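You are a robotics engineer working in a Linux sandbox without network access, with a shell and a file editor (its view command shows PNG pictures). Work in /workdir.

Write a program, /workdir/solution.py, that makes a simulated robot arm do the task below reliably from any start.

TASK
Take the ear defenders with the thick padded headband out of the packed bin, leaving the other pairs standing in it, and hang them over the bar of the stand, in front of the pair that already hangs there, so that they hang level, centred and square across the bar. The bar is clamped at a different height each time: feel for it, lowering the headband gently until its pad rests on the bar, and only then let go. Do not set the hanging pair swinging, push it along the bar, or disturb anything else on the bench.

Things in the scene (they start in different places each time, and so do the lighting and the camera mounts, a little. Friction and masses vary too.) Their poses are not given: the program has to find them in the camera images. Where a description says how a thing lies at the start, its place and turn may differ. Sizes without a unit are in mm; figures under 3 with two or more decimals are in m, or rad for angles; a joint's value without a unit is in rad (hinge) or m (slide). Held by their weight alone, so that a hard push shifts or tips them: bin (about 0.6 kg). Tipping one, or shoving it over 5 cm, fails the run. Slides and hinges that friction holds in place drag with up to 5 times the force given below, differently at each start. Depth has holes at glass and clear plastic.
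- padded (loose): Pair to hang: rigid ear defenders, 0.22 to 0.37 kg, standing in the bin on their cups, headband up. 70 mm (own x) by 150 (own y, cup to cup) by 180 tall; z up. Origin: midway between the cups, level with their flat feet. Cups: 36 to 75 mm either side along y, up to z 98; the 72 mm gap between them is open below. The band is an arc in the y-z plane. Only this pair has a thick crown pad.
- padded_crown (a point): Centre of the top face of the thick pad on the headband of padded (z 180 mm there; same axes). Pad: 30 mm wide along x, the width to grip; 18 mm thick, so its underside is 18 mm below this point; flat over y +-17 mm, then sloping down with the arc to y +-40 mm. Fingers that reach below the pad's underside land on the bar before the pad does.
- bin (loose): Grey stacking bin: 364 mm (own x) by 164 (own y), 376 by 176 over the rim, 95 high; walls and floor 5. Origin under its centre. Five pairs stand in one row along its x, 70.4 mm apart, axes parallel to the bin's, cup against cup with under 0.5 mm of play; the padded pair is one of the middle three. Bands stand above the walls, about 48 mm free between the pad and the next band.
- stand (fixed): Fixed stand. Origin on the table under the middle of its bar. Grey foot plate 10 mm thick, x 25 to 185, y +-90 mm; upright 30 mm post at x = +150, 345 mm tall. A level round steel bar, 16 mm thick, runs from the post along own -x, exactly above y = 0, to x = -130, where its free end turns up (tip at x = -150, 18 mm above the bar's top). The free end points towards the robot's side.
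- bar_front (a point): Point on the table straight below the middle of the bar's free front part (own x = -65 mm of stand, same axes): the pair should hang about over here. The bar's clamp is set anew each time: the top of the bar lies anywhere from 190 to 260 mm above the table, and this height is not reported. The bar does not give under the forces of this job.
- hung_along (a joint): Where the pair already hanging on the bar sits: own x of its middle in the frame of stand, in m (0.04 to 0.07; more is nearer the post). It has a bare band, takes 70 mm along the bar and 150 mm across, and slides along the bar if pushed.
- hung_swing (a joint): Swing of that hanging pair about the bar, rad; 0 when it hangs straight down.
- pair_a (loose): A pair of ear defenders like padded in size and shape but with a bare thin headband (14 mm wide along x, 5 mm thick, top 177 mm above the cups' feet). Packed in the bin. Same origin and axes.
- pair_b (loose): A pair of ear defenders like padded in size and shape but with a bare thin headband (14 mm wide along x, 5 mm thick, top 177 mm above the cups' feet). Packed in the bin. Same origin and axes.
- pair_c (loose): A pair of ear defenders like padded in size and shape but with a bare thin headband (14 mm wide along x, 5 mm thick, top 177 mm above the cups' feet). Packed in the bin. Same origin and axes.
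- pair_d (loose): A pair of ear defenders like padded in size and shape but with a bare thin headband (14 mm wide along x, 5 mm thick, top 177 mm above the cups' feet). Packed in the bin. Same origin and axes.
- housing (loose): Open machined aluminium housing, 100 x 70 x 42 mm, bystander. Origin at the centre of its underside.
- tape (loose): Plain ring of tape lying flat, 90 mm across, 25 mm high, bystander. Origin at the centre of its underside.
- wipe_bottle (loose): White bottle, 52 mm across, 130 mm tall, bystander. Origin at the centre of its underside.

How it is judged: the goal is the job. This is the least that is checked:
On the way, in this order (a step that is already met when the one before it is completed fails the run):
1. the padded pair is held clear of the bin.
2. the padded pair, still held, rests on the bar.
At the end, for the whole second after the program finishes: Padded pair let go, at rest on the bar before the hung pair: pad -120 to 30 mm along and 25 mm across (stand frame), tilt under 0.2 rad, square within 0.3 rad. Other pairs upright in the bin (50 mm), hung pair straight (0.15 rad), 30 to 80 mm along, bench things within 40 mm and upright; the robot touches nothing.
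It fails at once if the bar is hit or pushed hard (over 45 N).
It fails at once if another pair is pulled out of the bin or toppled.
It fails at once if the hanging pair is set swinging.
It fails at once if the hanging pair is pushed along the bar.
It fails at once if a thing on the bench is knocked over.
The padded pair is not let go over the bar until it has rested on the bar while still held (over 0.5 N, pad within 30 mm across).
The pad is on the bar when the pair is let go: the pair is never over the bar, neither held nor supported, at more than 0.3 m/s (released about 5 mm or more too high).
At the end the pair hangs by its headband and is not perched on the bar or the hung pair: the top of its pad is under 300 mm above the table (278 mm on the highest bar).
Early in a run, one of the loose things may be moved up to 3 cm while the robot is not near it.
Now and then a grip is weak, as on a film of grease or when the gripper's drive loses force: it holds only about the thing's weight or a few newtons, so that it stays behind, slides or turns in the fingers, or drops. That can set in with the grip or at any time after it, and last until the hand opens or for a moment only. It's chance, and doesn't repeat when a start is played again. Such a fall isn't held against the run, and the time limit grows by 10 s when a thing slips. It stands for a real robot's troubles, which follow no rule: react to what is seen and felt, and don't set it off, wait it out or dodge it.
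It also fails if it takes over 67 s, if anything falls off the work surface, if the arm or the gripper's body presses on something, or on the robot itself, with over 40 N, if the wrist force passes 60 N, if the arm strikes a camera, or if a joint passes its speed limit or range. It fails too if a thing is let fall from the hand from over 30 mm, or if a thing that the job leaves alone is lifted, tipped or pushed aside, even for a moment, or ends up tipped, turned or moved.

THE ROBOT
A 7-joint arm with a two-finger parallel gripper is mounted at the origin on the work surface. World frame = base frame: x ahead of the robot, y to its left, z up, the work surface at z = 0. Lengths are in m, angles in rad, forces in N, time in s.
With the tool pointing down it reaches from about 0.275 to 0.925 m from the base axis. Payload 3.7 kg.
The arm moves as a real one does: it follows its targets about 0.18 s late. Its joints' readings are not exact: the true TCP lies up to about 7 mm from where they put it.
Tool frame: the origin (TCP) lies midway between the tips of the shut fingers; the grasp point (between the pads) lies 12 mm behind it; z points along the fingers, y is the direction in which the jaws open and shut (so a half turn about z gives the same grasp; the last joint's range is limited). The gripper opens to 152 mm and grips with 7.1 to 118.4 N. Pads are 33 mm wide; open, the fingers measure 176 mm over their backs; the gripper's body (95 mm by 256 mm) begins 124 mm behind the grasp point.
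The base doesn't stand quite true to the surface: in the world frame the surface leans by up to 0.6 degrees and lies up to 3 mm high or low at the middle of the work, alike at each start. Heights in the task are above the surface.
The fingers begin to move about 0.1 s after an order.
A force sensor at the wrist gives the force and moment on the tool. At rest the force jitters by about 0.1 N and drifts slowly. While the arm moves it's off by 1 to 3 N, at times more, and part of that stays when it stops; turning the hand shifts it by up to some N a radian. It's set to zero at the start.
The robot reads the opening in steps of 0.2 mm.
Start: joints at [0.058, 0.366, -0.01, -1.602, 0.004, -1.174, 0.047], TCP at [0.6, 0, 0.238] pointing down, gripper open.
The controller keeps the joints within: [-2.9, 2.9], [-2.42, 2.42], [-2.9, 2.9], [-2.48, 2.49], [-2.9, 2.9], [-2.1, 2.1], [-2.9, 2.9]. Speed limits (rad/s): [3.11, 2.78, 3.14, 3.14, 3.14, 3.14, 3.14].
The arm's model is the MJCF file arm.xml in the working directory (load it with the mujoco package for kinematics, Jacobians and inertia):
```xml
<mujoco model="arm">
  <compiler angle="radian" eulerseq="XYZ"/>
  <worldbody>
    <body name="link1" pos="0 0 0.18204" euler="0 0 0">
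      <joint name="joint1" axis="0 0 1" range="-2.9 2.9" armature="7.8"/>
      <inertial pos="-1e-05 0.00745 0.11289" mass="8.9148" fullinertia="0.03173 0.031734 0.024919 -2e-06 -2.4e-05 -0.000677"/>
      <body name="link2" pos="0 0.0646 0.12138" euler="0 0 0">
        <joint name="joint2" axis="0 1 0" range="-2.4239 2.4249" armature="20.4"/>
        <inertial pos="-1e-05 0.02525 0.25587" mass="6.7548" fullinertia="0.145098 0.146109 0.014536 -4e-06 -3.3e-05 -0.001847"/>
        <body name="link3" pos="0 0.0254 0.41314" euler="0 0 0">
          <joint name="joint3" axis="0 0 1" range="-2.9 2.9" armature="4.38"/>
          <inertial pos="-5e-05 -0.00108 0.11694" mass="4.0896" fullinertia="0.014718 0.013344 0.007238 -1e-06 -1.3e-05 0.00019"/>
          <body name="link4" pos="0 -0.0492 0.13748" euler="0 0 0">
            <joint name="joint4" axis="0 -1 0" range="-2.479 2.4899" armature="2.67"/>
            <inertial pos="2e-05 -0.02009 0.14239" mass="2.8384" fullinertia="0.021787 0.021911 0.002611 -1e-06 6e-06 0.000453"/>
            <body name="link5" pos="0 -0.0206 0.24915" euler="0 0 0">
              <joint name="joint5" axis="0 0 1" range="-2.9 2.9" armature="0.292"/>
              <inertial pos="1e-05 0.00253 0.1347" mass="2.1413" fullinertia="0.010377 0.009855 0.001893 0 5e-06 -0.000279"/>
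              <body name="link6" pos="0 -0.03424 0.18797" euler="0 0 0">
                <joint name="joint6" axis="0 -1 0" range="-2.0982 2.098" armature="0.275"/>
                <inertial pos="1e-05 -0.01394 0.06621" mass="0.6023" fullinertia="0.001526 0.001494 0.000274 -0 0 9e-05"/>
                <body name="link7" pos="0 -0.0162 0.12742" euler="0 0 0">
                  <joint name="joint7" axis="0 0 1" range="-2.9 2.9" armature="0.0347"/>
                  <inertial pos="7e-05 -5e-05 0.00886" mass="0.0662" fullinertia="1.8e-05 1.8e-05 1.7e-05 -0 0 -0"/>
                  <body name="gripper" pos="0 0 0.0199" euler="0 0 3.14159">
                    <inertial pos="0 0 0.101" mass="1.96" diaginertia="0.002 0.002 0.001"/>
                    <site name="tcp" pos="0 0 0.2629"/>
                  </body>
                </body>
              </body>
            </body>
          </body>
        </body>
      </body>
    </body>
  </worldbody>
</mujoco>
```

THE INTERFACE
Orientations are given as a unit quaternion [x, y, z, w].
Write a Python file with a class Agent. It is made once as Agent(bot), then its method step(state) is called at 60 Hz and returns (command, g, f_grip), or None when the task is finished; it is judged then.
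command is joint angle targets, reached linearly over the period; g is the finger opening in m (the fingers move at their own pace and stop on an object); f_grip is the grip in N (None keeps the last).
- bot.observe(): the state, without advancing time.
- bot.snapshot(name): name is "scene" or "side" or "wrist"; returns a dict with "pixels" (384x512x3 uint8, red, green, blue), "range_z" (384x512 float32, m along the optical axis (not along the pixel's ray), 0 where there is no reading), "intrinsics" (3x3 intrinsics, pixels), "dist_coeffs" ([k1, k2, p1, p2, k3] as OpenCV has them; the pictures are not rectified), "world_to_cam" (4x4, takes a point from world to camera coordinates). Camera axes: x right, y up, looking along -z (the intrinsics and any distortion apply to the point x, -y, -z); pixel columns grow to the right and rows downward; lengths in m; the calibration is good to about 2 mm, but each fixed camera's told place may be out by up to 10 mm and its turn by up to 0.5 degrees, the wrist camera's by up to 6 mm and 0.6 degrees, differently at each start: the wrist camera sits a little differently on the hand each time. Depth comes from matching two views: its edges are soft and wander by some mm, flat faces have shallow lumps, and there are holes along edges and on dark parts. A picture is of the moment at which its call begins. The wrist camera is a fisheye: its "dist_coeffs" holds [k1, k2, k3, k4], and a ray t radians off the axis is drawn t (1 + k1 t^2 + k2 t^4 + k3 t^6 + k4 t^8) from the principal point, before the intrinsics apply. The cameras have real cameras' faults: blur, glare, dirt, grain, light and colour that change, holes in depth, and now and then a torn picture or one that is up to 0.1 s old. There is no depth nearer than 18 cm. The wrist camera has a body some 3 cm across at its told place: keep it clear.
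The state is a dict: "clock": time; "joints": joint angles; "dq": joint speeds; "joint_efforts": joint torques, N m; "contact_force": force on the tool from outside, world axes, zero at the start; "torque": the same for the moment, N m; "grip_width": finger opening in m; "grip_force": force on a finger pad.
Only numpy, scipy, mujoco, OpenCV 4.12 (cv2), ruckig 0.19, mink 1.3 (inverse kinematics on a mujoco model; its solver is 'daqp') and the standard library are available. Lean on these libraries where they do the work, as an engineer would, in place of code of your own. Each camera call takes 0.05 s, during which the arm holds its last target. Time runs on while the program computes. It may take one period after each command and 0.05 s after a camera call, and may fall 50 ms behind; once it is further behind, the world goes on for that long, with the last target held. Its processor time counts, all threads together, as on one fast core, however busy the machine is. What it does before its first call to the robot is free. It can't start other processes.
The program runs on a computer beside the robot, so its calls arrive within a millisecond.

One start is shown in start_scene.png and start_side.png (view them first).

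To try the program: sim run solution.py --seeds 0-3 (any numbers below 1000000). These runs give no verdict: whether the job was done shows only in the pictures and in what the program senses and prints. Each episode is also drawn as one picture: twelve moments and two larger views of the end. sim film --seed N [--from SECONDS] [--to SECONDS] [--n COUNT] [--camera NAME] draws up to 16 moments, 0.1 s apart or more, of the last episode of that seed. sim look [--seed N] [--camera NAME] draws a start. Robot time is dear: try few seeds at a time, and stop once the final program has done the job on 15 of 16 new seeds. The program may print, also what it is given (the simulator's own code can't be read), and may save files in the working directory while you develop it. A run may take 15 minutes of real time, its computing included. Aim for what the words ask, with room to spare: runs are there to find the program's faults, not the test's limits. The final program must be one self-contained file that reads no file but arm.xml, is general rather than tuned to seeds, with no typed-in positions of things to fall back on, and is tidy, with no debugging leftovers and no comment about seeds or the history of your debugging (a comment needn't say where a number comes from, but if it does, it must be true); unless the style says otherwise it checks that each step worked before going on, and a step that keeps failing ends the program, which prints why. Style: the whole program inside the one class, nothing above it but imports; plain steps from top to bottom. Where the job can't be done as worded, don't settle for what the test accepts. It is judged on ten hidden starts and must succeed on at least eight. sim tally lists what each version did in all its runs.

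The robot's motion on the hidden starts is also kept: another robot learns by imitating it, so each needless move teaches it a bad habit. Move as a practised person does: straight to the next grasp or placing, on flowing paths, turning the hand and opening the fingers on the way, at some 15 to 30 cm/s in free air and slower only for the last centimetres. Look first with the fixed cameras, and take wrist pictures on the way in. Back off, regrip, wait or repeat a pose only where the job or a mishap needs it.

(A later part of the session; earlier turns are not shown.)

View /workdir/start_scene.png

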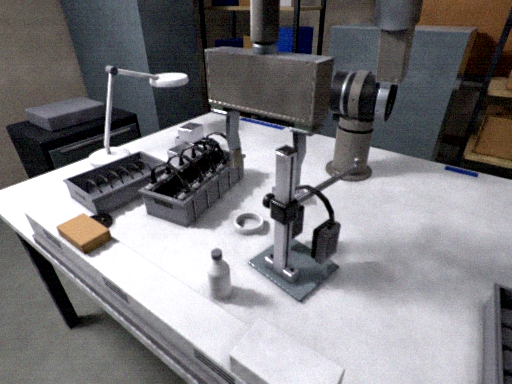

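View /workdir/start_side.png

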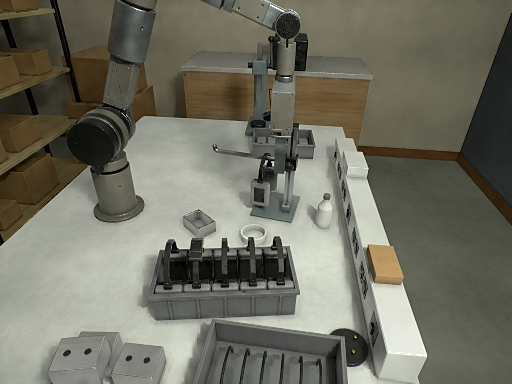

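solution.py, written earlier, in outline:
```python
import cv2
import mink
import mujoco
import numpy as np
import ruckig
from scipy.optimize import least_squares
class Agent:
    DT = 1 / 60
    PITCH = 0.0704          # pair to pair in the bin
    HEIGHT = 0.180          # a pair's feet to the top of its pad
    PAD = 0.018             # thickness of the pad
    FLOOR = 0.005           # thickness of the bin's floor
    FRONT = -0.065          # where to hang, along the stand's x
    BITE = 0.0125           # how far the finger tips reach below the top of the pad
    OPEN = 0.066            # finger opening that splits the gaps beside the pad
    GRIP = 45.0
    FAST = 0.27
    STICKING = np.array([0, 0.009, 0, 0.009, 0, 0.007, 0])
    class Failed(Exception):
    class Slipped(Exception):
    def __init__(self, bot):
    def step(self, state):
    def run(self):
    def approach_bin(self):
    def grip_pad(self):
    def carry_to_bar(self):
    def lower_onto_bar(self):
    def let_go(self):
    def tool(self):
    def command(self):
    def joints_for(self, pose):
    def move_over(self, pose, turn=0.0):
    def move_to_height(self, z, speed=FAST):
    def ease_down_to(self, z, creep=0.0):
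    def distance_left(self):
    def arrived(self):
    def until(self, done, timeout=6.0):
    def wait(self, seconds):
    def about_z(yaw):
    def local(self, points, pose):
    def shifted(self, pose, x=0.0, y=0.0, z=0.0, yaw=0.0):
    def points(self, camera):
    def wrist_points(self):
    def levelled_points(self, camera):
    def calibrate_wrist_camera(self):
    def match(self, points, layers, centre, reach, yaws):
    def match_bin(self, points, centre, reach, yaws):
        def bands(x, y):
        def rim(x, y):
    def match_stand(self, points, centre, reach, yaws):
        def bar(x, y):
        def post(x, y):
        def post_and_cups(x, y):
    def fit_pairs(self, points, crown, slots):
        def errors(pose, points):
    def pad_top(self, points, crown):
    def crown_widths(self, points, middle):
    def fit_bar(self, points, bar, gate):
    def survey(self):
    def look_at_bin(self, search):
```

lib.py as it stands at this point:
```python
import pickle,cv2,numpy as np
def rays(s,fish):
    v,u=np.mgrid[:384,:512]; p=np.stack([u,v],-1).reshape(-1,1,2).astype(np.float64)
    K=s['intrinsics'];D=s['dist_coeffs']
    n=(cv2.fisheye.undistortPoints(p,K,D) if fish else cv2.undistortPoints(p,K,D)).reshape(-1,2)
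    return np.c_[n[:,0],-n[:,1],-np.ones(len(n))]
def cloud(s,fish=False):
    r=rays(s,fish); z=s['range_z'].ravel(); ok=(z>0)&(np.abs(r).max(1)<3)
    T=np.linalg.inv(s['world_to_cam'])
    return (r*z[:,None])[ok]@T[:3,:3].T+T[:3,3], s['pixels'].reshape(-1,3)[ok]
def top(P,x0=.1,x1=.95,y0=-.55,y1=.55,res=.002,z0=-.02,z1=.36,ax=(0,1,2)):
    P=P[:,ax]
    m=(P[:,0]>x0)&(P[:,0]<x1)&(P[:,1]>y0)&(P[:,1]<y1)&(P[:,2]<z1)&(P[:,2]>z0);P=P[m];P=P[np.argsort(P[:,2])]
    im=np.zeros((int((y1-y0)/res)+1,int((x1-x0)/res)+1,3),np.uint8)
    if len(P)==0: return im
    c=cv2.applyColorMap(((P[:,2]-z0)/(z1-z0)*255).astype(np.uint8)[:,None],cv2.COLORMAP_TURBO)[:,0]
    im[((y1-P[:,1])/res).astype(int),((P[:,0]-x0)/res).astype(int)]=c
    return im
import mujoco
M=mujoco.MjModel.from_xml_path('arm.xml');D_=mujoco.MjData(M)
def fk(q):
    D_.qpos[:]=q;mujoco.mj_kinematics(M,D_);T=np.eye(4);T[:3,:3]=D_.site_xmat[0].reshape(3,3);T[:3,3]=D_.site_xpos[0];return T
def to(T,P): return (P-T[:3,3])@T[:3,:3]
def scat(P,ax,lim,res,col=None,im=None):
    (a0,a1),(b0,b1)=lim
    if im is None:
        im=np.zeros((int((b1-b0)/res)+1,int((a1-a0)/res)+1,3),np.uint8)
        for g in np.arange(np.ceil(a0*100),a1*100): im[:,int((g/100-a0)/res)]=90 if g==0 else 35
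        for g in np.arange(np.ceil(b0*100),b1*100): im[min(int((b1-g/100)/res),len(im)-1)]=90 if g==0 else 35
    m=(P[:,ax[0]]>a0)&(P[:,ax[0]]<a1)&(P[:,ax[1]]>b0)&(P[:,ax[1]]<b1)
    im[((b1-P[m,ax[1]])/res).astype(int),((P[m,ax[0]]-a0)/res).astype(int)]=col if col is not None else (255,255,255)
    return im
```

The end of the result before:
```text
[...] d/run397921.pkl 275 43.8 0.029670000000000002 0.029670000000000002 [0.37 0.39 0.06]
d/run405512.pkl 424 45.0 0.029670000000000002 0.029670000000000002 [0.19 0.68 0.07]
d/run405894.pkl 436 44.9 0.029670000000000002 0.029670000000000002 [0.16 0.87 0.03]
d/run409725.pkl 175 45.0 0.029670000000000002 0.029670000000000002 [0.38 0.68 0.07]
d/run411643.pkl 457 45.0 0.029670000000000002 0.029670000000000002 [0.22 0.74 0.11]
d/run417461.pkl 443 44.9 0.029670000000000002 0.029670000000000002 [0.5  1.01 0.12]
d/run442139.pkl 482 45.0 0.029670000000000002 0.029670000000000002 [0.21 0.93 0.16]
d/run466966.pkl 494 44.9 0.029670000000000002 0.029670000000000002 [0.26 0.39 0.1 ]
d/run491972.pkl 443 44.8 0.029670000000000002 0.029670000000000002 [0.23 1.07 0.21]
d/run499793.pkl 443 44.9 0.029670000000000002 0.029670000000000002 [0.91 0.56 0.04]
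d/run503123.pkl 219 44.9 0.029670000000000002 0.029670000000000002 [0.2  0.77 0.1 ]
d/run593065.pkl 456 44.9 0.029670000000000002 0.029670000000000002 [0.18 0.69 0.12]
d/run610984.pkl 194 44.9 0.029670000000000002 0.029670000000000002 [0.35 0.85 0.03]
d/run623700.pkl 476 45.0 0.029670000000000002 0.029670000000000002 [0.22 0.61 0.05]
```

```bash
cd /workdir; python - <<'E'
from lib import *
import solution
np.set_printoptions(precision=1,suppress=True,linewidth=220)
for tag in '193491 262662 405512 417461 491972 499793 244677 405894 593065 411643'.split():
    log,pics=pickle.load(open(f'd/run{tag}.pkl','rb'))
    i=next(i for i,l in enumerate(log) if l[0]['grip_force']>10);T0=fk(log[i-1][0]['joints'])
    d=np.array([(np.linalg.inv(T0)@fk(l[0]['joints'])@[0,0,.165,1])[:2] for l in log[i:i+85]])*1e3
    t=np.array([l[0]['clock'] for l in log]);C=np.array([l[3] for l in log]);Q=np.array([l[0]['joints'] for l in log])
    E=np.array([np.interp(t-.18,t+1/60,C[:,j])-Q[:,j] for j in range(7)]).T[i+10:i+60]*1e3
    out=[tag,'feet dev',d.min(0),d.max(0),'jerr min',E.min(0)[[0,1,3,4,5]],'max',E.max(0)[[0,1,3,4,5]]]
    if tag!='244677':
      p=pics[-3][2];P=cloud(p,1)[0];c=log[-1][1];yaw=c[3]-np.sign(c[3])*np.pi/2
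      L=(P-c[:3])@np.array([[np.cos(yaw),-np.sin(yaw),0],[np.sin(yaw),np.cos(yaw),0],[0,0,1]]);L=L[(abs(L[:,1])<.015)&(L[:,2]>-.07)&(L[:,2]<-.045)&(L[:,0]<-.05)&(L[:,0]>-.13)]
      out+=['tip',len(L),np.percentile(L[:,0],3)*1e3+85 if len(L) else None]
    print(*out)
E
```

```text
193491 feet dev [-0.3 -0. ] [1.9 2.2] jerr min [-0.1 -3.7 -1.6  0.  -0.6] max [-0.   1.1  2.3  0.8  3.8] tip 54 -1.3431084469668377
262662 feet dev [ 0.  -2.4] [1.1 0.2] jerr min [-0.2 -3.4 -1.6 -0.8 -0.5] max [-0.   1.2  2.   0.   4. ] tip 29 2.2350404779898128
405512 feet dev [-0.  -2.3] [1.7 0.3] jerr min [-0.2 -3.8 -1.6 -0.1 -0.6] max [-0.1  1.1  2.2  0.7  3.8] tip 30 4.069937096944045
417461 feet dev [ 0.1 -2.1] [2.  0.4] jerr min [ 0.  -3.9 -1.4 -1.4 -0.9] max [0.1 0.8 2.1 0.5 4.1] tip 30 6.674559003439626
491972 feet dev [ 0.  -2.1] [0.7 0.1] jerr min [ 0.4 -3.6 -1.5 -0.7 -1.1] max [0.5 1.2 1.9 0.1 4.4] tip 43 6.2976901602777815
499793 feet dev [-0.  -0.7] [2.5 1.2] jerr min [-1.6 -3.9 -1.6 -0.5 -1.2] max [0.2 0.8 2.2 0.  3.8] tip 36 6.737382563989598
244677 feet dev [-0.8 -2. ] [ 0.5 -0. ] jerr min [ 0.8 -3.2 -1.5 -0.6 -1. ] max [1.  1.4 1.8 0.2 4.6]
405894 feet dev [-0.4 -0.2] [1.4 2.3] jerr min [-0.1 -3.  -1.7 -0.4 -0.4] max [0.1 1.4 1.9 0.4 4.4] tip 65 -1.0979820065877988
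593065 feet dev [-0.3 -0. ] [2.3 2. ] jerr min [-0.1 -3.6 -1.6 -0.2 -0.6] max [-0.   1.1  2.2  0.5  3.8] tip 54 13.730305672130484
411643 feet dev [-0.  -2.1] [1.5 0.4] jerr min [-0.2 -3.9 -1.6 -1.  -0.7] max [-0.1  0.9  2.   1.1  3.8] tip 25 16.528297774820473
```

```bash
cd /workdir; python - <<'E'
from lib import *
import solution,io,contextlib
np.set_printoptions(precision=1,suppress=True,linewidth=220)
class B:
    def __init__(s,log,pics): s.log=log;s.p=list(pics)
    def observe(s): return s.log[0][0]
    def snapshot(s,n): return s.p.pop(0)[2]
ims=[]
for tag in '193491 262662 405512 417461 491972 499793 405894 593065 411643 466966 442139 623700'.split():
    log,pics=pickle.load(open(f'd/run{tag}.pkl','rb'));b=B(log,pics);a=solution.Agent(b)
    with contextlib.redirect_stdout(io.StringIO()): a.calibrate_wrist_camera();a.survey()
    out=[];a.holding=True;first=True
    while len(b.p)>3:
        a.state=b.p[0][1];P=a.wrist_points()
        if a.state['grip_force']<10: continue
        bar=a.fit_bar(P,a.bar,.04);L=a.local(P,bar);x,y,z=L.T
        t=x[(x>-.13)&(x<-.045)&(abs(y)<.01)&(z>.008)&(z<.024)]
        c=x[(x>.16)&(x<.23)&(abs(y)<.02)&(abs(z)<.03)&(abs(z+.008)>.014)]
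        out.append((len(t),round(np.median(t)*1e3+78,1) if len(t) else None,len(c),round(np.percentile(c,20)*1e3-190,1) if len(c) else None))
        if first: ims.append(scat(L[abs(y)<.02],(0,2),((-.13,.25),(-.04,.06)),.0006));first=False
    print(tag,str(out).replace('np.float64',''))
cv2.imwrite('t.png',cv2.dilate(np.vstack([np.hstack(ims[i:i+2]) for i in range(0,12,2)]),np.ones((2,2))))
E
```

View /workdir/t.png

```text
193491 [(16, (1.2), 99, (2.8)), (39, (0.6), 169, (0.9)), (45, (0.6), 202, (1.4)), (57, (1.2), 233, (1.5))]
262662 [(1, (4.0), 77, (6.5)), (44, (6.4), 0, None), (57, (6.9), 0, None), (63, (6.1), 0, None)]
405512 [(1, (-5.1), 74, (3.2)), (44, (3.1), 0, None), (53, (3.8), 0, None), (67, (3.3), 0, None)]
417461 [(0, None, 59, (5.5)), (47, (6.0), 0, None), (58, (6.3), 0, None), (62, (6.7), 0, None)]
491972 [(1, (3.9), 19, (4.6)), (42, (4.2), 0, None), (49, (4.2), 0, None), (61, (3.7), 0, None)]
499793 [(18, (4.4), 97, (4.5)), (25, (2.9), 169, (2.5)), (39, (3.0), 186, (2.8)), (42, (2.0), 214, (1.9))]
405894 [(16, (-0.5), 93, (0.2)), (37, (-1.9), 161, (0.7)), (45, (-1.3), 201, (-0.3)), (60, (-0.8), 221, (-0.3))]
593065 [(15, (10.7), 85, (12.1)), (36, (9.1), 162, (10.4)), (49, (9.0), 190, (9.5)), (58, (8.2), 218, (8.8))]
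411643 [(0, None, 3, (-1.5)), (41, (10.3), 0, None), (50, (10.0), 0, None), (63, (9.8), 0, None)]
466966 [(16, (15.3), 96, (13.9)), (29, (11.7), 156, (12.8)), (33, (12.2), 173, (11.9)), (52, (12.3), 204, (11.4))]
442139 [(1, (-1.2), 44, (2.1)), (43, (0.7), 1, (-10.8)), (50, (1.2), 0, None), (66, (1.7), 0, None)]
623700 [(15, (3.5), 103, (0.1)), (45, (1.3), 171, (0.7)), (46, (2.6), 194, (0.8)), (61, (2.1), 227, (0.5))]
```

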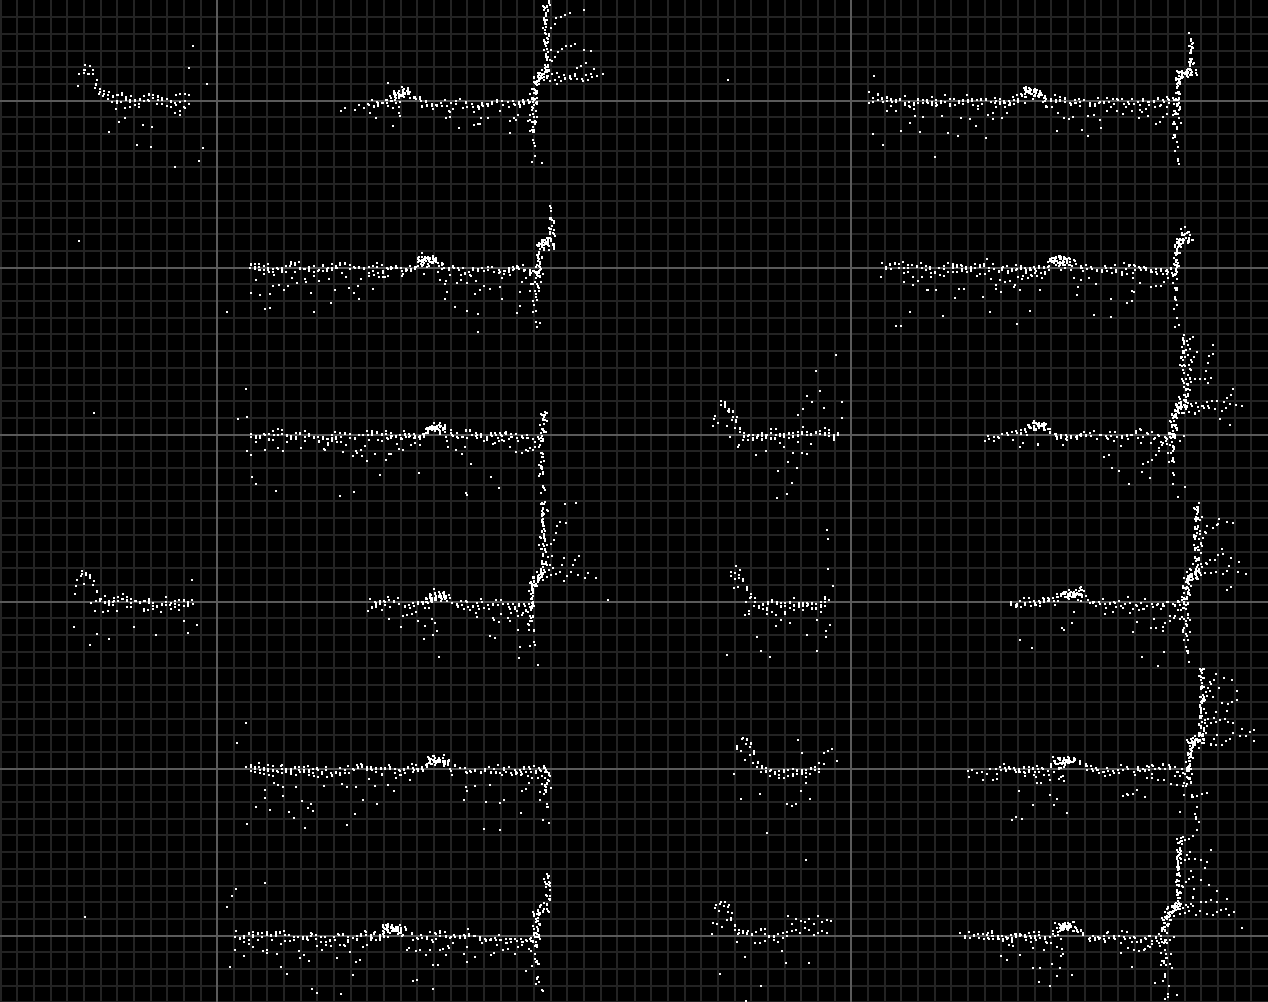

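```bash
cd /workdir; cp solution.py old.py; cat > solution.py <<'E'
import cv2
import mink
import mujoco
import numpy as np
import ruckig
from scipy.optimize import least_squares


class Agent:
    """Takes the padded ear defenders out of the bin and hangs them over the bar.

    The job is the generator run(); each yield is one control period. A pose is
    [x, y, z, yaw] in the world frame. self.pad is the pose of the pad's crown, and
    self.bar that of the point on top of the bar where the pair is to hang.
    """

    DT = 1 / 60
    PITCH = 0.0704      # from pair to pair in the bin
    FLOOR = 0.005       # thickness of the bin's floor
    HEIGHT = 0.180      # from a pair's feet to its crown
    PAD = 0.018         # thickness of the pad
    FRONT = -0.065      # where the pair is to hang, along the stand's x
    BITE = 0.0125       # how far the finger tips reach below the crown: short of the pad's underside
    OPEN = 0.066        # finger opening that puts each finger mid-way between pad and next band
    GRIP = 45.0
    FAST = 0.27
    STICKING = np.array([0, 0.012, 0, 0.009, 0, 0.004, 0])  # rad that a joint lags when it reverses

    class Mishap(Exception):
        """The pair has to be found and taken again."""

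    class Failed(Exception):
        """The job cannot go on."""

    def __init__(self, bot):
        self.arm = mink.Configuration(mujoco.MjModel.from_xml_path("arm.xml"))
        self.sensed = mink.Configuration(self.arm.model)
        self.tool_task = mink.FrameTask("tcp", "site", 1.0, 1.0)
        self.elbow_task = mink.PostureTask(self.arm.model, [0, 0, 0.5, 0, 0, 0, 0])
        self.bot = bot
        self.state = bot.observe()
        self.arm.update(self.state["joints"])
        self.elbow_task.set_target(self.state["joints"])

        # One trajectory for x, y and yaw and one for z, so that their moves can overlap.
        tool = self.tool()
        self.sideways, self.upward = ruckig.InputParameter(3), ruckig.InputParameter(1)
        self.sideways.current_position = [*tool[:2, 3], np.arctan2(tool[1, 0], tool[0, 0])]
        self.sideways.synchronization = ruckig.Synchronization.Phase
        self.sideways.max_velocity = [self.FAST, self.FAST, 1.4]
        self.sideways.max_acceleration = [0.55, 0.55, 3.0]
        self.sideways.max_jerk = [2.5, 2.5, 14.0]
        self.upward.current_position = [tool[2, 3]]
        self.upward.max_acceleration = [0.6]
        self.upward.max_jerk = [4.0]
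        self.planners = [(axes, ruckig.Ruckig(n, self.DT), ruckig.OutputParameter(n))
                         for axes, n in ((self.sideways, 3), (self.upward, 1))]
        self.turn = 0.0             # the hand's yaw relative to the thing it is over
        self.creep = 0.0
        self.nudge = np.zeros(7)
        self.move_over(self.command())
        self.move_to_height(tool[2, 3])

        self.opening, self.squeeze = self.state["grip_width"], self.GRIP
        self.holding = False
        self.rays = {}
        self.mount = np.zeros(3)    # error of the wrist camera's told place, in the tool frame
        self.pad = self.bar = None
        self.row = None             # slots of the pairs in line with the padded one, which is at 0
        self.job = self.run()

    def step(self, state):
        self.state = state
        try:
            next(self.job)
        except StopIteration:
            return None
        except self.Failed as reason:
            print("Stopped:", reason)
            return None
        return self.next_joints(), self.opening, self.squeeze

    # ------------------------------------------------------------------ the job

    def run(self):
        yield from self.keep_looking(self.calibrate_wrist_camera, "the fingers")
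        yield from self.keep_looking(self.survey, "the bin and the stand")
        for attempt in range(4):
            try:
                yield from self.find_pair_again() if attempt else self.approach_bin()
                yield from self.close_in_on_pad()
                yield from self.pick_up()
                yield from self.carry_to_bar()
                yield from self.lower_onto_bar()
                yield from self.let_go()
                print("The padded pair hangs on the bar.")
                return
            except self.Mishap as reason:
                print("Trying again:", reason)
        raise self.Failed("four attempts have gone wrong")

    def approach_bin(self):
        """Rise clear of the stand's clamp and swing over the pad, wrist camera towards the stand."""
        start = self.command()[2]
        self.move_to_height(start + 0.06)
        yield from self.until(lambda: self.command()[2] > start + 0.025)
        self.turn = np.copysign(np.pi / 2, self.local(self.bar[:3], self.pad)[1])
        self.move_over(self.pad)
        yield from self.wait(0.2)
        self.opening = self.OPEN
        yield from self.until(lambda: self.distance_left() < 0.07)
        self.ease_down_to(self.pad[2] + 0.025)
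        yield from self.until(lambda: self.distance_left() < 0.001)
        yield from self.wait(0.1)
        self.pad = yield from self.keep_looking(self.look_at_bin, "the padded pair in the bin")

    def close_in_on_pad(self):
        """Sink until the fingers stand either side of the pad, correcting by two more pictures."""
        self.move_over(self.pad)
        yield from self.until(lambda: self.distance_left() < 0.01)
        views = [self.pad]
        for height in (0.025, 0.008):
            self.ease_down_to(self.pad[2] + height - 0.028)
            yield from self.wait(0.1)
            yield from self.until(lambda: self.command()[2] < self.pad[2] + height)
            views.append(self.fit_pad(self.wrist_points(), self.pad))
            self.pad = self.middle_of(views)
            self.move_over(self.pad)

    def pick_up(self):
        """Grip the pad and draw the pair straight up from between its neighbours."""
        grip_height = self.pad[2] - self.BITE
        for _ in range(3):
            self.move_to_height(grip_height, 0.08)
            if not (yield from self.until(self.arrived, 3.0)):
                raise self.Mishap("the fingers did not get down beside the pad")
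            self.opening, self.squeeze = 0.0, self.GRIP
            yield from self.until(lambda: self.state["grip_force"] > 0.9 * self.GRIP, 1.0)
            if abs(self.state["grip_width"] - 0.030) > 0.004:
                raise self.Mishap("what the fingers closed on is not the pad")
            self.holding = True
            if self.offset_from_bar() < 0.04:
                return

            self.free_sticking_joints()
            for rise, speed in ((0.015, 0.05), (0.09, 0.1)):
                self.move_to_height(grip_height + self.HEIGHT, speed)
                yield from self.until(lambda: self.grip_sags() or self.command()[2] > grip_height + rise)
            if not self.grip_sags():
                return
            print("The grip is weak: setting the pair down to grip it anew.")
            yield from self.set_down(grip_height)
        raise self.Failed("the grip stays weak")

    def set_down(self, grip_height):
        """Put the pair back where it stood, allowing for its having slid down in the fingers."""
        self.ease_down_to(grip_height + self.BITE, creep=0.008)
        yield from self.until(lambda: self.command()[2] < grip_height + self.BITE + 0.004)
        yield from self.until(lambda: self.command()[2] < grip_height or self.state["contact_force"][2] > 3.0)
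        self.move_to_height(self.command()[2])
        yield from self.wait(0.2)
        yield from self.open_fingers()

    def carry_to_bar(self):
        """Go up and over in one arc, the cups clearing the other headbands and then the bar."""
        if self.offset_from_bar() < 0.04:
            top = self.bar[2] + 0.05
            clear = top - 0.025
        else:
            top = self.bar[2] + self.HEIGHT - self.BITE + 0.04
            clear = top - 0.02 if self.offset_from_bar() < 0.25 else 2 * self.HEIGHT - 0.025
        self.move_to_height(top)
        yield from self.until(lambda: self.command()[2] > clear)
        self.move_over(self.bar)
        yield from self.until(lambda: self.distance_left() < 0.012)
        self.ease_down_to(top - 0.03)
        yield from self.wait(0.3)

    def lower_onto_bar(self):
        """Centre on the bar by sight, slow to a creep, and stop when the bar is felt under the pad."""
        self.bar, below = yield from self.keep_looking(self.look_at_bar, "the bar")
        bars, belows, look_gaps, forces = [self.bar], [below], [0.06, 0.025], []
        while True:
            gap = self.command()[2] - below - self.bar[2]
            if gap < -0.012:
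                raise self.Failed("the bar is not to be felt where it was seen")
            if look_gaps and gap < look_gaps[0]:
                look_gaps.pop(0)
                view = self.look_at_bar()
                if view is not None:
                    bars.append(view[0])
                    belows.append(view[1])
                    self.bar, below = self.middle_of(bars), self.middle_of(belows)
            self.move_over(self.bar)
            self.ease_down_to(self.bar[2] + below + 0.002, creep=0.004)
            yield from self.wait(self.DT)

            # The force reading wanders, more so at speed: compare it with the last half second.
            forces.append(self.state["contact_force"][2])
            free = np.median(forces[-30:])
            if forces[-1] - free > (2.0 if gap < 0.008 else 6.0):
                self.move_to_height(self.tool()[2, 3] - 0.0002)
                yield from self.wait(0.4)
                if self.state["contact_force"][2] - free > 1.5:
                    break
        if gap > 0.015:
            raise self.Failed("the pair has come down on something other than the bar")

    def let_go(self):
        """Open, withdraw upwards and see that the pair hangs."""
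        yield from self.open_fingers()
        self.move_to_height(self.command()[2] + 0.06, 0.15)
        yield from self.until(self.arrived, 2.0)
        self.row = np.array([0])
        crown = self.shifted(self.bar, z=self.PAD)
        for _ in range(4):
            pad = self.fit_pad(self.wrist_points(), crown)
            if pad is not None and np.all(abs(self.local(pad[:3], crown)) < [0.02, 0.012, 0.008]):
                return
            yield from self.wait(0.2)
        raise self.Mishap("the pair is not seen hanging centred on the bar")

    def find_pair_again(self):
        """Hover over where the pair was lost, and find it once it has come to rest."""
        lost = np.r_[self.tool()[:3, 3], self.command()[3] - self.turn]
        self.holding, self.opening = False, self.OPEN
        over_bar = self.offset_from_bar() < 0.1
        hover = self.bar[2] + 0.08 if over_bar else self.pad[2] + 0.04
        self.move_to_height(max(hover, self.command()[2] + 0.25 * self.upward.current_velocity[0]), 0.15)
        self.move_over(lost)
        yield from self.until(self.arrived, 3.0)

        sightings = []
        for _ in range(25):
            pad = self.look_for_upright_pair(lost)
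            sightings = [] if pad is None else [*sightings[-2:], pad[:3]]
            if len(sightings) == 3 and np.ptp(sightings, axis=0).max() < 0.0025:
                break
            yield from self.wait(0.15)
        else:
            raise self.Failed("the dropped pair has not come to rest upright, so its pad cannot be gripped from above")
        if abs(self.local(self.shifted(self.bar, 0.15 - self.FRONT)[:3], pad)[:2] / [0.165, 0.09]).max() < 1:
            raise self.Failed("the dropped pair is too near the stand's post for the hand")
        self.pad = pad
        self.move_over(pad)
        yield from self.until(lambda: self.distance_left() < 0.01)

    # ------------------------------------------------------- moving and feeling

    def tool(self):
        """The tool frame by the joints' readings."""
        self.sensed.update(self.state["joints"])
        return self.sensed.get_transform_frame_to_world("tcp", "site").as_matrix()

    def command(self):
        x, y, yaw = self.sideways.current_position
        return np.array([x, y, self.upward.current_position[0], yaw])

    def joints_for(self, pose):
        down = mink.SO3.from_matrix(self.about_z(pose[3]) @ np.diag([1.0, -1.0, -1.0]))
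        self.tool_task.set_target(mink.SE3.from_rotation_and_translation(down, pose[:3]))
        for _ in range(2):
            speed = mink.solve_ik(self.arm, [self.tool_task, self.elbow_task], self.DT, "daqp", 1e-6)
            self.arm.integrate_inplace(speed, self.DT)
        return self.arm.q.copy()

    def next_joints(self):
        """Advance both trajectories by one period."""
        if self.upward.control_interface == ruckig.ControlInterface.Velocity:
            above = self.command()[2] - self.upward.target_position[0]
            self.upward.target_velocity = [-np.clip(2.6 * above, self.creep, 0.2)]
        for axes, planner, output in self.planners:
            planner.update(axes, output)
            output.pass_to_input(axes)
        self.nudge *= np.exp(-self.DT / 0.2)
        return self.joints_for(self.command()) + self.nudge

    def move_over(self, pose):
        self.sideways.target_position = [pose[0], pose[1], pose[3] + self.turn]

    def move_to_height(self, z, speed=FAST):
        self.upward.control_interface = ruckig.ControlInterface.Position
        self.upward.target_position, self.upward.target_velocity = [z], [0.0]
        self.upward.max_velocity = [speed]

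    def ease_down_to(self, z, creep=0.0):
        """Sink ever more slowly towards height z, and on past it at the creeping speed."""
        self.upward.control_interface = ruckig.ControlInterface.Velocity
        self.upward.target_position, self.creep = [z], creep

    def free_sticking_joints(self):
        """Give the joints a fading push upwards, or their friction would bend the start of the lift."""
        here = self.joints_for(self.command())
        self.nudge = self.STICKING * np.sign(self.joints_for(self.command() + [0, 0, 0.002, 0]) - here)

    def open_fingers(self):
        self.holding, self.opening = False, self.OPEN
        if not (yield from self.until(lambda: self.state["grip_width"] > 0.04, 2.0)):
            raise self.Failed("the fingers do not open")

    def distance_left(self):
        return np.linalg.norm(self.command()[:2] - self.sideways.target_position[:2])

    def offset_from_bar(self):
        return abs(self.local(self.command()[:3], self.bar)[1])

    def arrived(self):
        goal = [*self.sideways.target_position[:2], *self.upward.target_position]
        return np.linalg.norm(self.tool()[:3, 3] - goal) < 0.0015

    def grip_sags(self):
        return self.state["grip_force"] < 0.8 * self.GRIP or self.squeeze > self.GRIP

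    def until(self, done, timeout=6.0):
        """Let time run, minding the grip and the wrist force. Returns whether done() came to hold."""
        end = self.state["clock"] + timeout - 1e-6
        while not done():
            if self.state["clock"] >= end:
                return False
            yield
            if self.holding and self.state["grip_width"] < 0.022:
                raise self.Mishap("the pair has slipped out of the fingers")
            if self.holding and self.grip_sags():
                self.squeeze = 1.7 * self.GRIP
            sinking = self.upward.current_velocity[0] < -0.01
            if self.opening == self.OPEN and sinking and self.state["contact_force"][2] > 15.0:
                raise self.Mishap("the open fingers have come down on something")
        return True

    def wait(self, seconds):
        yield from self.until(lambda: False, seconds)

    # ------------------------------------------------------------------ looking

    def keep_looking(self, look, what):
        """Repeat look() while bad pictures make it return None."""
        for _ in range(8):
            found = look()
            if found is not None:
                return found
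            yield from self.wait(0.1)
        raise self.Failed(f"the cameras cannot make out {what}")

    def calibrate_wrist_camera(self):
        """Find the camera's offset on the hand from where it sees the open fingers."""
        tool = self.tool()
        seen = (np.vstack([self.points("wrist") for _ in range(3)]) - tool[:3, 3]) @ tool[:3, :3]
        offsets = []
        for side in (-1, 1):
            x, out, up = seen[:, 0], side * seen[:, 1] - self.state["grip_width"] / 2, -seen[:, 2]
            finger = (abs(x) < 0.028) & (abs(out) < 0.016) & (up > 0.012) & (up < 0.06)
            x, out, up = x[finger], out[finger], up[finger]
            on_face = (up < 0.035) & (abs(x) < 0.008)
            if on_face.sum() < 30:
                return None
            face = np.median(out[on_face])
            on_ledge = (abs(out - face - 0.0016) < 0.0007) & (up > 0.036) & (abs(x) < 0.009)
            if on_ledge.sum() < 5:
                return None
            edge = np.percentile(x[(abs(out - face) < 0.008) & (up < 0.045)], 95)
            # A finger's pad reaches 16 mm to the camera's side and ends in a ledge 45.7 mm above the tip.
            offsets.append([edge - 0.016, side * face, 0.0457 - np.median(up[on_ledge])])
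        if abs(np.mean(offsets, axis=0)).max() > 0.012:
            return None
        self.mount = np.mean(offsets, axis=0)
        return self.mount

    def survey(self):
        """Find the padded pair and the bar, to a centimetre or two, with the fixed cameras."""
        views = [np.vstack([self.levelled_points(camera) for _ in range(2)]) for camera in ("scene", "side")]
        points, centre, yaws = np.vstack(views), self.command(), np.radians(np.arange(-90, 90, 5))
        bin_score, bin_pose = self.match_bin(points, centre, 0.5, yaws)
        middle = self.shifted(bin_pose, z=self.FLOOR + self.HEIGHT)
        fits = [self.fit_bands(view, middle, np.arange(-2, 3)) for view in views]
        widths = [self.middle_widths(view, fit) for view, fit in zip(views, fits) if fit is not None]

        x, y, _ = self.local(points, bin_pose).T
        points = points[(abs(x) > 0.21) | (abs(y) > 0.11)]
        stand_score, stand = self.match_stand(points, centre, 0.5, yaws)
        self.bar = self.fit_bar(points, self.shifted(stand, self.FRONT, z=0.225))
        if bin_score < 600 or not widths or stand_score < 180 or self.bar is None:
            return None
        self.pad = self.choose_pad(middle, np.max(widths, axis=0))
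        return self.pad

    def look_at_bin(self):
        """The pad by the wrist camera, searching widely as the bin may have been moved."""
        points = self.wrist_points()
        table = np.median(points[abs(points[:, 2]) < 0.035, 2])
        middle = self.shifted(self.pad, self.row[2] * self.PITCH)
        yaws = middle[3] + np.radians(np.arange(-12, 13, 4))
        middle = self.match_bin(points - [0, 0, table], middle, 0.06, yaws)[1]
        middle = self.fit_bands(points, self.shifted(middle, z=table + self.FLOOR + self.HEIGHT), np.arange(-2, 3))
        if middle is None:
            return None
        widths = self.middle_widths(points, middle)
        if widths.max() < 0.02:
            return None
        return self.fit_pad(points, self.choose_pad(middle, widths))

    def look_at_bar(self):
        """The bar by the wrist camera, and how far below the finger tips the held pad's underside is."""
        points = self.wrist_points()
        tips = np.r_[self.tool()[:3, 3], self.command()[3] - self.turn]
        bar = self.fit_bar(points, self.bar)
        crown = self.fit_bands(points, self.shifted(tips, z=self.BITE - 0.003), np.array([0]))
        if bar is None or crown is None:
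            return None
        x, y, z = self.local(points, bar).T
        post_face = x - (0.135 - self.FRONT)
        on_post = (abs(post_face) < 0.03) & (abs(y) < 0.012) & (z < -0.04) & (z > -0.14)
        if on_post.sum() > 20:
            bar = self.shifted(bar, np.median(post_face[on_post]))
        return bar, tips[2] - (crown[2] - 0.001 - self.PAD)

    def look_for_upright_pair(self, near):
        """The pad of a dropped pair that stands, in the bin or out of it, or hangs on the bar."""
        def pad(x, y):
            return np.where((abs(x) < 0.016) & (abs(y) < 0.035), 1.0, -0.5 * ((abs(x) < 0.04) & (abs(y) < 0.06)))

        def band(x, y):
            return 1.0 * ((abs(x) < 0.011) & (abs(abs(y) - 0.055) < 0.016))

        points = self.wrist_points()
        yaws = self.bar[3] + np.radians(np.arange(-50, 51, 10))
        matches = [(*self.match(points, [(z - 0.016, z + 0.016, pad), (z - 0.06, z - 0.016, band)], near, 0.12, yaws), z)
                   for z in (self.HEIGHT, self.HEIGHT + 0.02, self.bar[2] + self.PAD + 0.005)]
        _, crown, z = max(matches, key=lambda match: match[0])
        top = self.local(points, self.shifted(crown, z=z))
        top = top[(abs(top) < [0.012, 0.015, 0.02]).all(axis=1)]
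        if len(top) < 10:
            return None
        crown[2] = z + np.median(top[:, 2])
        if np.all(abs(self.local(crown[:3], self.pad)) < 0.015):
            return self.fit_pad(points, np.r_[crown[:3], self.pad[3]])
        self.row = np.array([0])
        return self.fit_pad(points, crown)

    def choose_pad(self, middle, widths):
        """Take the widest of the three middle headbands for the padded one."""
        slot = widths.argmax() - 1
        self.row = np.arange(-2, 3) - slot
        return self.shifted(middle, slot * self.PITCH)

    @staticmethod
    def middle_of(views):
        """The median of the views. Of two middle ones the higher: a late picture shows things too low."""
        return np.quantile([view for view in views if view is not None], 0.5, axis=0, method="higher")

    # ------------------------------------------------------------- point clouds

    @staticmethod
    def about_z(yaw):
        c, s = np.cos(yaw), np.sin(yaw)
        return np.array([[c, -s, 0], [s, c, 0], [0, 0, 1]])

    def local(self, points, pose):
        return (points - pose[:3]) @ self.about_z(pose[3])

    def shifted(self, pose, x=0.0, y=0.0, z=0.0, yaw=0.0):
        return pose + [*self.about_z(pose[3]) @ [x, y, z], yaw]

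    def points(self, camera):
        """One depth picture as points in the world frame."""
        shot = self.bot.snapshot(camera)
        depth = shot["range_z"]
        if camera not in self.rays:
            v, u = np.indices(depth.shape)
            pixels = np.stack([u, v], axis=-1).reshape(-1, 1, 2).astype(float)
            undistort = cv2.fisheye.undistortPoints if camera == "wrist" else cv2.undistortPoints
            x, y = undistort(pixels, shot["intrinsics"], shot["dist_coeffs"]).reshape(-1, 2).T
            self.rays[camera] = np.c_[x, -y, -np.ones_like(x)], np.hypot(x, y) < 1.5
        rays, usable = self.rays[camera]
        seen = usable & (depth.ravel() > 0)
        to_world = np.linalg.inv(shot["world_to_cam"])
        return (rays[seen] * depth.ravel()[seen, None]) @ to_world[:3, :3].T + to_world[:3, 3]

    def wrist_points(self):
        return self.points("wrist") - self.tool()[:3, :3] @ self.mount

    def levelled_points(self, camera):
        """A fixed camera's points, with z as the height above the table that it sees."""
        points = self.points(camera)
        table = points[(np.hypot(points[:, 0], points[:, 1]) < 0.8) & (points[:, 0] > 0.15)
                       & (abs(points[:, 2]) < 0.03)][::7]
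        terms, flat = np.c_[table[:, :2], np.ones(len(table))], slice(None)
        for limit in (0.01, 0.005, 0.003, 0.003):
            plane = np.linalg.lstsq(terms[flat], table[flat, 2], rcond=None)[0]
            flat = abs(table[:, 2] - terms @ plane) < limit
        points[:, 2] -= points[:, :2] @ plane[:2] + plane[2]
        return points

    def match(self, points, layers, centre, reach, yaws):
        """Best (score, pose) of a plan-view template. A layer is (lowest z, highest z, weight(x, y))."""
        cell, half = 0.005, 44
        size = int(reach / cell) + half
        points = points[(points[:, 2] > min(layer[0] for layer in layers))
                        & (abs(points[:, :2] - centre[:2]).max(axis=1) < size * cell)]
        index = np.round((points[:, :2] - centre[:2]) / cell).astype(int) + size
        plans = np.zeros((len(layers), 2 * size + 1, 2 * size + 1), np.float32)
        for plan, (low, high, _) in zip(plans, layers):
            plan[tuple(index[(points[:, 2] > low) & (points[:, 2] < high)].T)] = 1
        gx, gy = np.mgrid[-half:half + 1, -half:half + 1] * cell
        best = (-np.inf, None)
        for yaw in yaws:
            x, y = np.cos(yaw) * gx + np.sin(yaw) * gy, np.cos(yaw) * gy - np.sin(yaw) * gx
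            score = sum(cv2.matchTemplate(plan, weight(x, y).astype(np.float32), cv2.TM_CCORR)
                        for plan, (_, _, weight) in zip(plans, layers))
            if score.max() > best[0]:
                at = np.array(np.unravel_index(score.argmax(), score.shape))
                best = (score.max(), np.r_[centre[:2] + (at + half - size) * cell, 0, yaw])
        return best

    def match_bin(self, points, centre, reach, yaws):
        def bands(x, y):
            off = abs((x + self.PITCH / 2) % self.PITCH - self.PITCH / 2)
            on_band = (off < 0.011) & (abs(x) < 0.176) & (abs(y) < 0.05)
            return np.where(on_band, 2.0, -1.0 * ((abs(x) < 0.215) & (abs(y) < 0.11)))

        def rim(x, y):
            outside = np.maximum(abs(x) - 0.188, abs(y) - 0.088)
            return np.select([outside < -0.015, outside < 0.003, outside < 0.03], [0.3, 1.0, -1.0])

        return self.match(points, [(0.15, 0.19, bands), (0.075, 0.105, rim)], centre, reach, yaws)

    def match_stand(self, points, centre, reach, yaws):
        def bar(x, y):
            return np.where((abs(y) < 0.012) & (x > -0.15) & (x < 0.165), 1.0,
                            -0.3 * ((abs(y) < 0.04) & (x > -0.2) & (x < 0)))

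        def post(x, y):
            return 2.0 * ((abs(x - 0.15) < 0.022) & (abs(y) < 0.022))

        def post_and_cups(x, y):
            return post(x, y) + 0.5 * ((abs(x - 0.055) < 0.045) & (abs(abs(y) - 0.055) < 0.025))

        layers = [(0.18, 0.265, bar), (0.29, 0.35, post), (0.085, 0.12, post_and_cups)]
        return self.match(points, layers, centre, reach, yaws)

    def fit_bands(self, points, crown, slots):
        """Refine a crown's pose by the headbands, half ellipses, that stand at these slots along its x."""
        places = slots * self.PITCH

        def errors(pose, points):
            x, y, z = self.local(points, pose).T
            along = x - places[abs(x[:, None] - places).argmin(axis=1)]
            radial = (np.hypot(y / 0.069, (z + 0.082) / 0.079) - 1) * 0.075
            return along, radial - 0.003 * ((abs(x) < 0.03) & (abs(y) < 0.04))

        x, y, z = self.local(points, crown).T
        points = points[(x > places[0] - 0.035) & (x < places[-1] + 0.035) & (abs(y) < 0.09)
                        & (z > -0.06) & (z < 0.012)]
        points = points[::len(points) // 1500 + 1]
        for gate in (0.012, 0.005, 0.003):
            along, radial = errors(crown, points)
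            band = points[(abs(radial) < gate) & (abs(along) < 0.017 + gate)]
            if len(band) < 40:
                return None
            crown = least_squares(lambda pose: (errors(pose, band) * np.array([[0.3], [1]])).ravel(),
                                  crown, method="lm", max_nfev=15).x
        return crown

    def crown_top(self, points, crown):
        """The points on top of a headband around its crown, in the crown's frame, and their width."""
        top = self.local(points, crown)
        top = top[(abs(top[:, 0]) < 0.024) & (abs(top[:, 1]) < 0.025) & (abs(top[:, 2] + 0.002) < 0.007)]
        return top, np.ptp(np.percentile(top[:, 0], [10, 90])) / 0.8 if len(top) > 8 else 0.0

    def middle_widths(self, points, middle):
        return np.array([self.crown_top(points, self.shifted(middle, slot * self.PITCH))[1] for slot in (-1, 0, 1)])

    def fit_pad(self, points, crown):
        """Refine the pad's pose: y and yaw by the headbands, x and z by the pad's own flat top."""
        crown = self.fit_bands(points, crown, self.row)
        if crown is None:
            return None
        top, width = self.crown_top(points, crown)
        flat = abs(top[:, 1]) < 0.012
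        if width < 0.02 or flat.sum() < 15:
            return None
        return self.shifted(crown, np.percentile(top[:, 0], [5, 95]).mean(), z=np.median(top[flat, 2]))

    def fit_bar(self, points, bar):
        """Refine the pose of a point on top of the bar, all but its place along the bar."""
        x, y, z = self.local(points, bar).T
        keep = (x > -0.06) & (x < 0.175) & (abs(y) < 0.025) & (abs(z) < 0.048)
        if self.holding:
            keep &= abs(x) > 0.035
        points = points[keep]
        counts, edges = np.histogram(z[keep], np.arange(-0.048, 0.048, 0.002))
        height = edges[np.convolve(counts, np.ones(3), "same").argmax()] + 0.001
        for width in (0.025, 0.014, 0.011):
            x, y, z = self.local(points, bar).T
            top = (abs(z - height) < 0.005) & (abs(y) < width)
            if top.sum() < 30 or np.ptp(x[top]) < 0.06:
                return None
            slope, offset = np.polyfit(x[top], y[top], 1)
            bar = self.shifted(bar, y=offset, yaw=slope)
        return self.shifted(bar, z=np.median(z[top]) + 0.001)
E
cat > dev.py <<'E'
import sys;sys.path.insert(0,'/workdir')
import numpy as np,pickle,os,time,traceback
import solution
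np.set_printoptions(precision=4,suppress=True,linewidth=200)
class Rec:
    def __init__(s,bot): s.bot=bot;s.pics=[]
    def observe(s): return s.bot.observe()
    def snapshot(s,n):
        st=s.bot.observe();p=s.bot.snapshot(n);s.pics.append((n,st,p));return p
class Agent(solution.Agent):
    SWING=0
    def __init__(s,bot):
        s.rec=Rec(bot);s.log=[];super().__init__(s.rec)
    def t(s): return round(s.state['clock'],2)
    def fit_pad(s,p,c):
        r=super().fit_pad(p,c);print(' pad',s.t(),r);return r
    def look_at_bar(s):
        r=super().look_at_bar();print(' bar',s.t(),r);return r
    def survey(s):
        r=super().survey();print(' survey',s.pad,s.row,s.bar);return r
    def let_go(s):
        print(' touch',s.t(),round(s.tool()[2,3]-s.bar[2],4),s.state['contact_force'],s.bar);yield from super().let_go()
    def step(s,st):
        try: r=super().step(st)
        except Exception: print(traceback.format_exc());r=None
        s.log.append((st,s.command(),s.opening,s.arm.q.copy()))
        if r is None:
            if s.row is not None and len(s.row)==1:
              o=[]
              for i in range(s.SWING or 1):
                P=s.wrist_points();L=s.local(P,s.bar);x,y,z=L.T
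                h=[np.median(z[(abs(x)<.03)&(abs(x)>.012)&(abs(sd*y-.055)<.012)&(abs(z+.066)<.012)]) for sd in(-1,1)]
                c=s.fit_bands(P,s.shifted(s.bar,z=s.PAD),s.row)
                if c is not None:o.append([(h[1]-h[0])/.11*1e3,s.local(c[:3],s.bar)[1]*1e3])
              print(' roll mrad, y mm',np.array(o).T.round(1).tolist())
            for n in('wrist','scene','side'): s.rec.snapshot(n)
            tag='%06d'%(int(abs(s.rec.pics[-1][2]['world_to_cam'][0,3])*1e7)%1000000)
            pickle.dump((s.log,s.rec.pics),open(f'd/run{tag}.pkl','wb'));print('tag',tag,s.t())
        return r
E
printf "import sys;sys.path.insert(0,'/workdir')\nimport dev\nclass Agent(dev.Agent):\n    SWING=20\n" > swing.py
sim run swing.py --seeds 30,31 2>&1 | grep -v drawn
```

```text
seed 30: ran (18.12 s, 0.49 s of it while the program computed)
  peaks (forces smoothed over 0.04 s; joint_speed as a share of its limit): {'wrist_N': 6.88, 'joint_speed': 0.58}
  printed:
    numpy/_core/fromnumeric.py:3860: RuntimeWarning: Mean of empty slice.
      return _methods._mean(a, axis=axis, dtype=dtype,
    numpy/_core/_methods.py:144: RuntimeWarning: invalid value encountered in scalar divide
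      ret = ret.dtype.type(ret / rcount)
     survey [0.4441 0.2101 0.185  0.    ] [-1  0  1  2  3] [ 0.475  -0.2167  0.1987 -0.1389]
     pad 2.98 [0.446  0.2004 0.1769 0.0392]
     pad 3.29 [0.4459 0.2003 0.1771 0.04  ]
     pad 3.54 [0.445  0.2002 0.1772 0.0372]
    The grip is weak: setting the pair down to grip it anew.
     bar 10.82 (array([ 0.4769, -0.2188,  0.1931, -0.1689]), np.float64(0.0050600014114307035))
     bar 11.72 (array([ 0.4772, -0.219 ,  0.1932, -0.1597]), np.float64(0.005065572669554486))
     bar 12.03 (array([ 0.4764, -0.2193,  0.1933, -0.1553]), np.float64(0.005121719991708212))
     touch 14.53 0.0051 [-1.5539  0.9861  6.4375] [ 0.4769 -0.219   0.1932 -0.1597]
     pad 15.62 [ 0.4774 -0.2185  0.2112 -0.1601]
    The padded pair hangs on the bar.
     roll mrad, y mm [[nan, nan, nan, nan, nan, nan, nan, nan, nan, nan, nan, nan, nan, nan, nan, nan, nan, nan, nan, nan], [0.9, 0.4, 0.8, 0.4, 0.5, 0.3, 0.4, 0.5, 0.1, 0.6, 0.1, 0.3, 0.2, 0.3, 0.4, 0.6, 0.1, 0.3, 0.3, 0.4]]
    tag 524286 15.62
seed 31: ran (16.39 s, 0.69 s of it while the program computed)
  peaks (forces smoothed over 0.04 s; joint_speed as a share of its limit): {'wrist_N': 4.94, 'joint_speed': 0.58}
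  printed:
    numpy/_core/fromnumeric.py:3860: RuntimeWarning: Mean of empty slice.
      return _methods._mean(a, axis=axis, dtype=dtype,
    numpy/_core/_methods.py:144: RuntimeWarning: invalid value encountered in scalar divide
      ret = ret.dtype.type(ret / rcount)
     survey [ 0.4895 -0.2349  0.185   0.    ] [-2 -1  0  1  2] [ 0.4552  0.2364  0.2515 -0.1186]
     pad 3.17 [ 0.4997 -0.2271  0.1784 -0.0153]
     pad 3.73 [ 0.4988 -0.2273  0.1785 -0.0147]
     pad 3.96 [ 0.4984 -0.2267  0.1785 -0.0119]
     bar 8.91 (array([ 0.4613,  0.2401,  0.2455, -0.1302]), np.float64(0.005753945566768226))
     bar 9.79 (array([ 0.4595,  0.2416,  0.2451, -0.1344]), np.float64(0.005901933552477534))
     bar 10.12 (array([ 0.4613,  0.2416,  0.2449, -0.1403]), np.float64(0.005871267685932824))
     touch 12.78 0.0052 [-1.3882 -0.7741  3.4896] [ 0.4613  0.2416  0.2451 -0.1344]
     pad 13.89 [ 0.4621  0.2401  0.2627 -0.1418]
    The padded pair hangs on the bar.
     roll mrad, y mm [[-26.4, -27.4, nan, nan, nan, nan, nan, nan, nan, -38.3, nan, nan, nan, nan, nan, nan, nan, nan, nan, -33.5], [-1.8, -1.5, -1.7, -1.4, -1.1, -1.0, -0.8, -0.7, -0.7, -0.2, -0.5, -0.6, -0.9, -1.3, -1.0, -1.4, -1.6, -1.5, -1.5, -1.1]]
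    tag 251229 13.89
2 run
```

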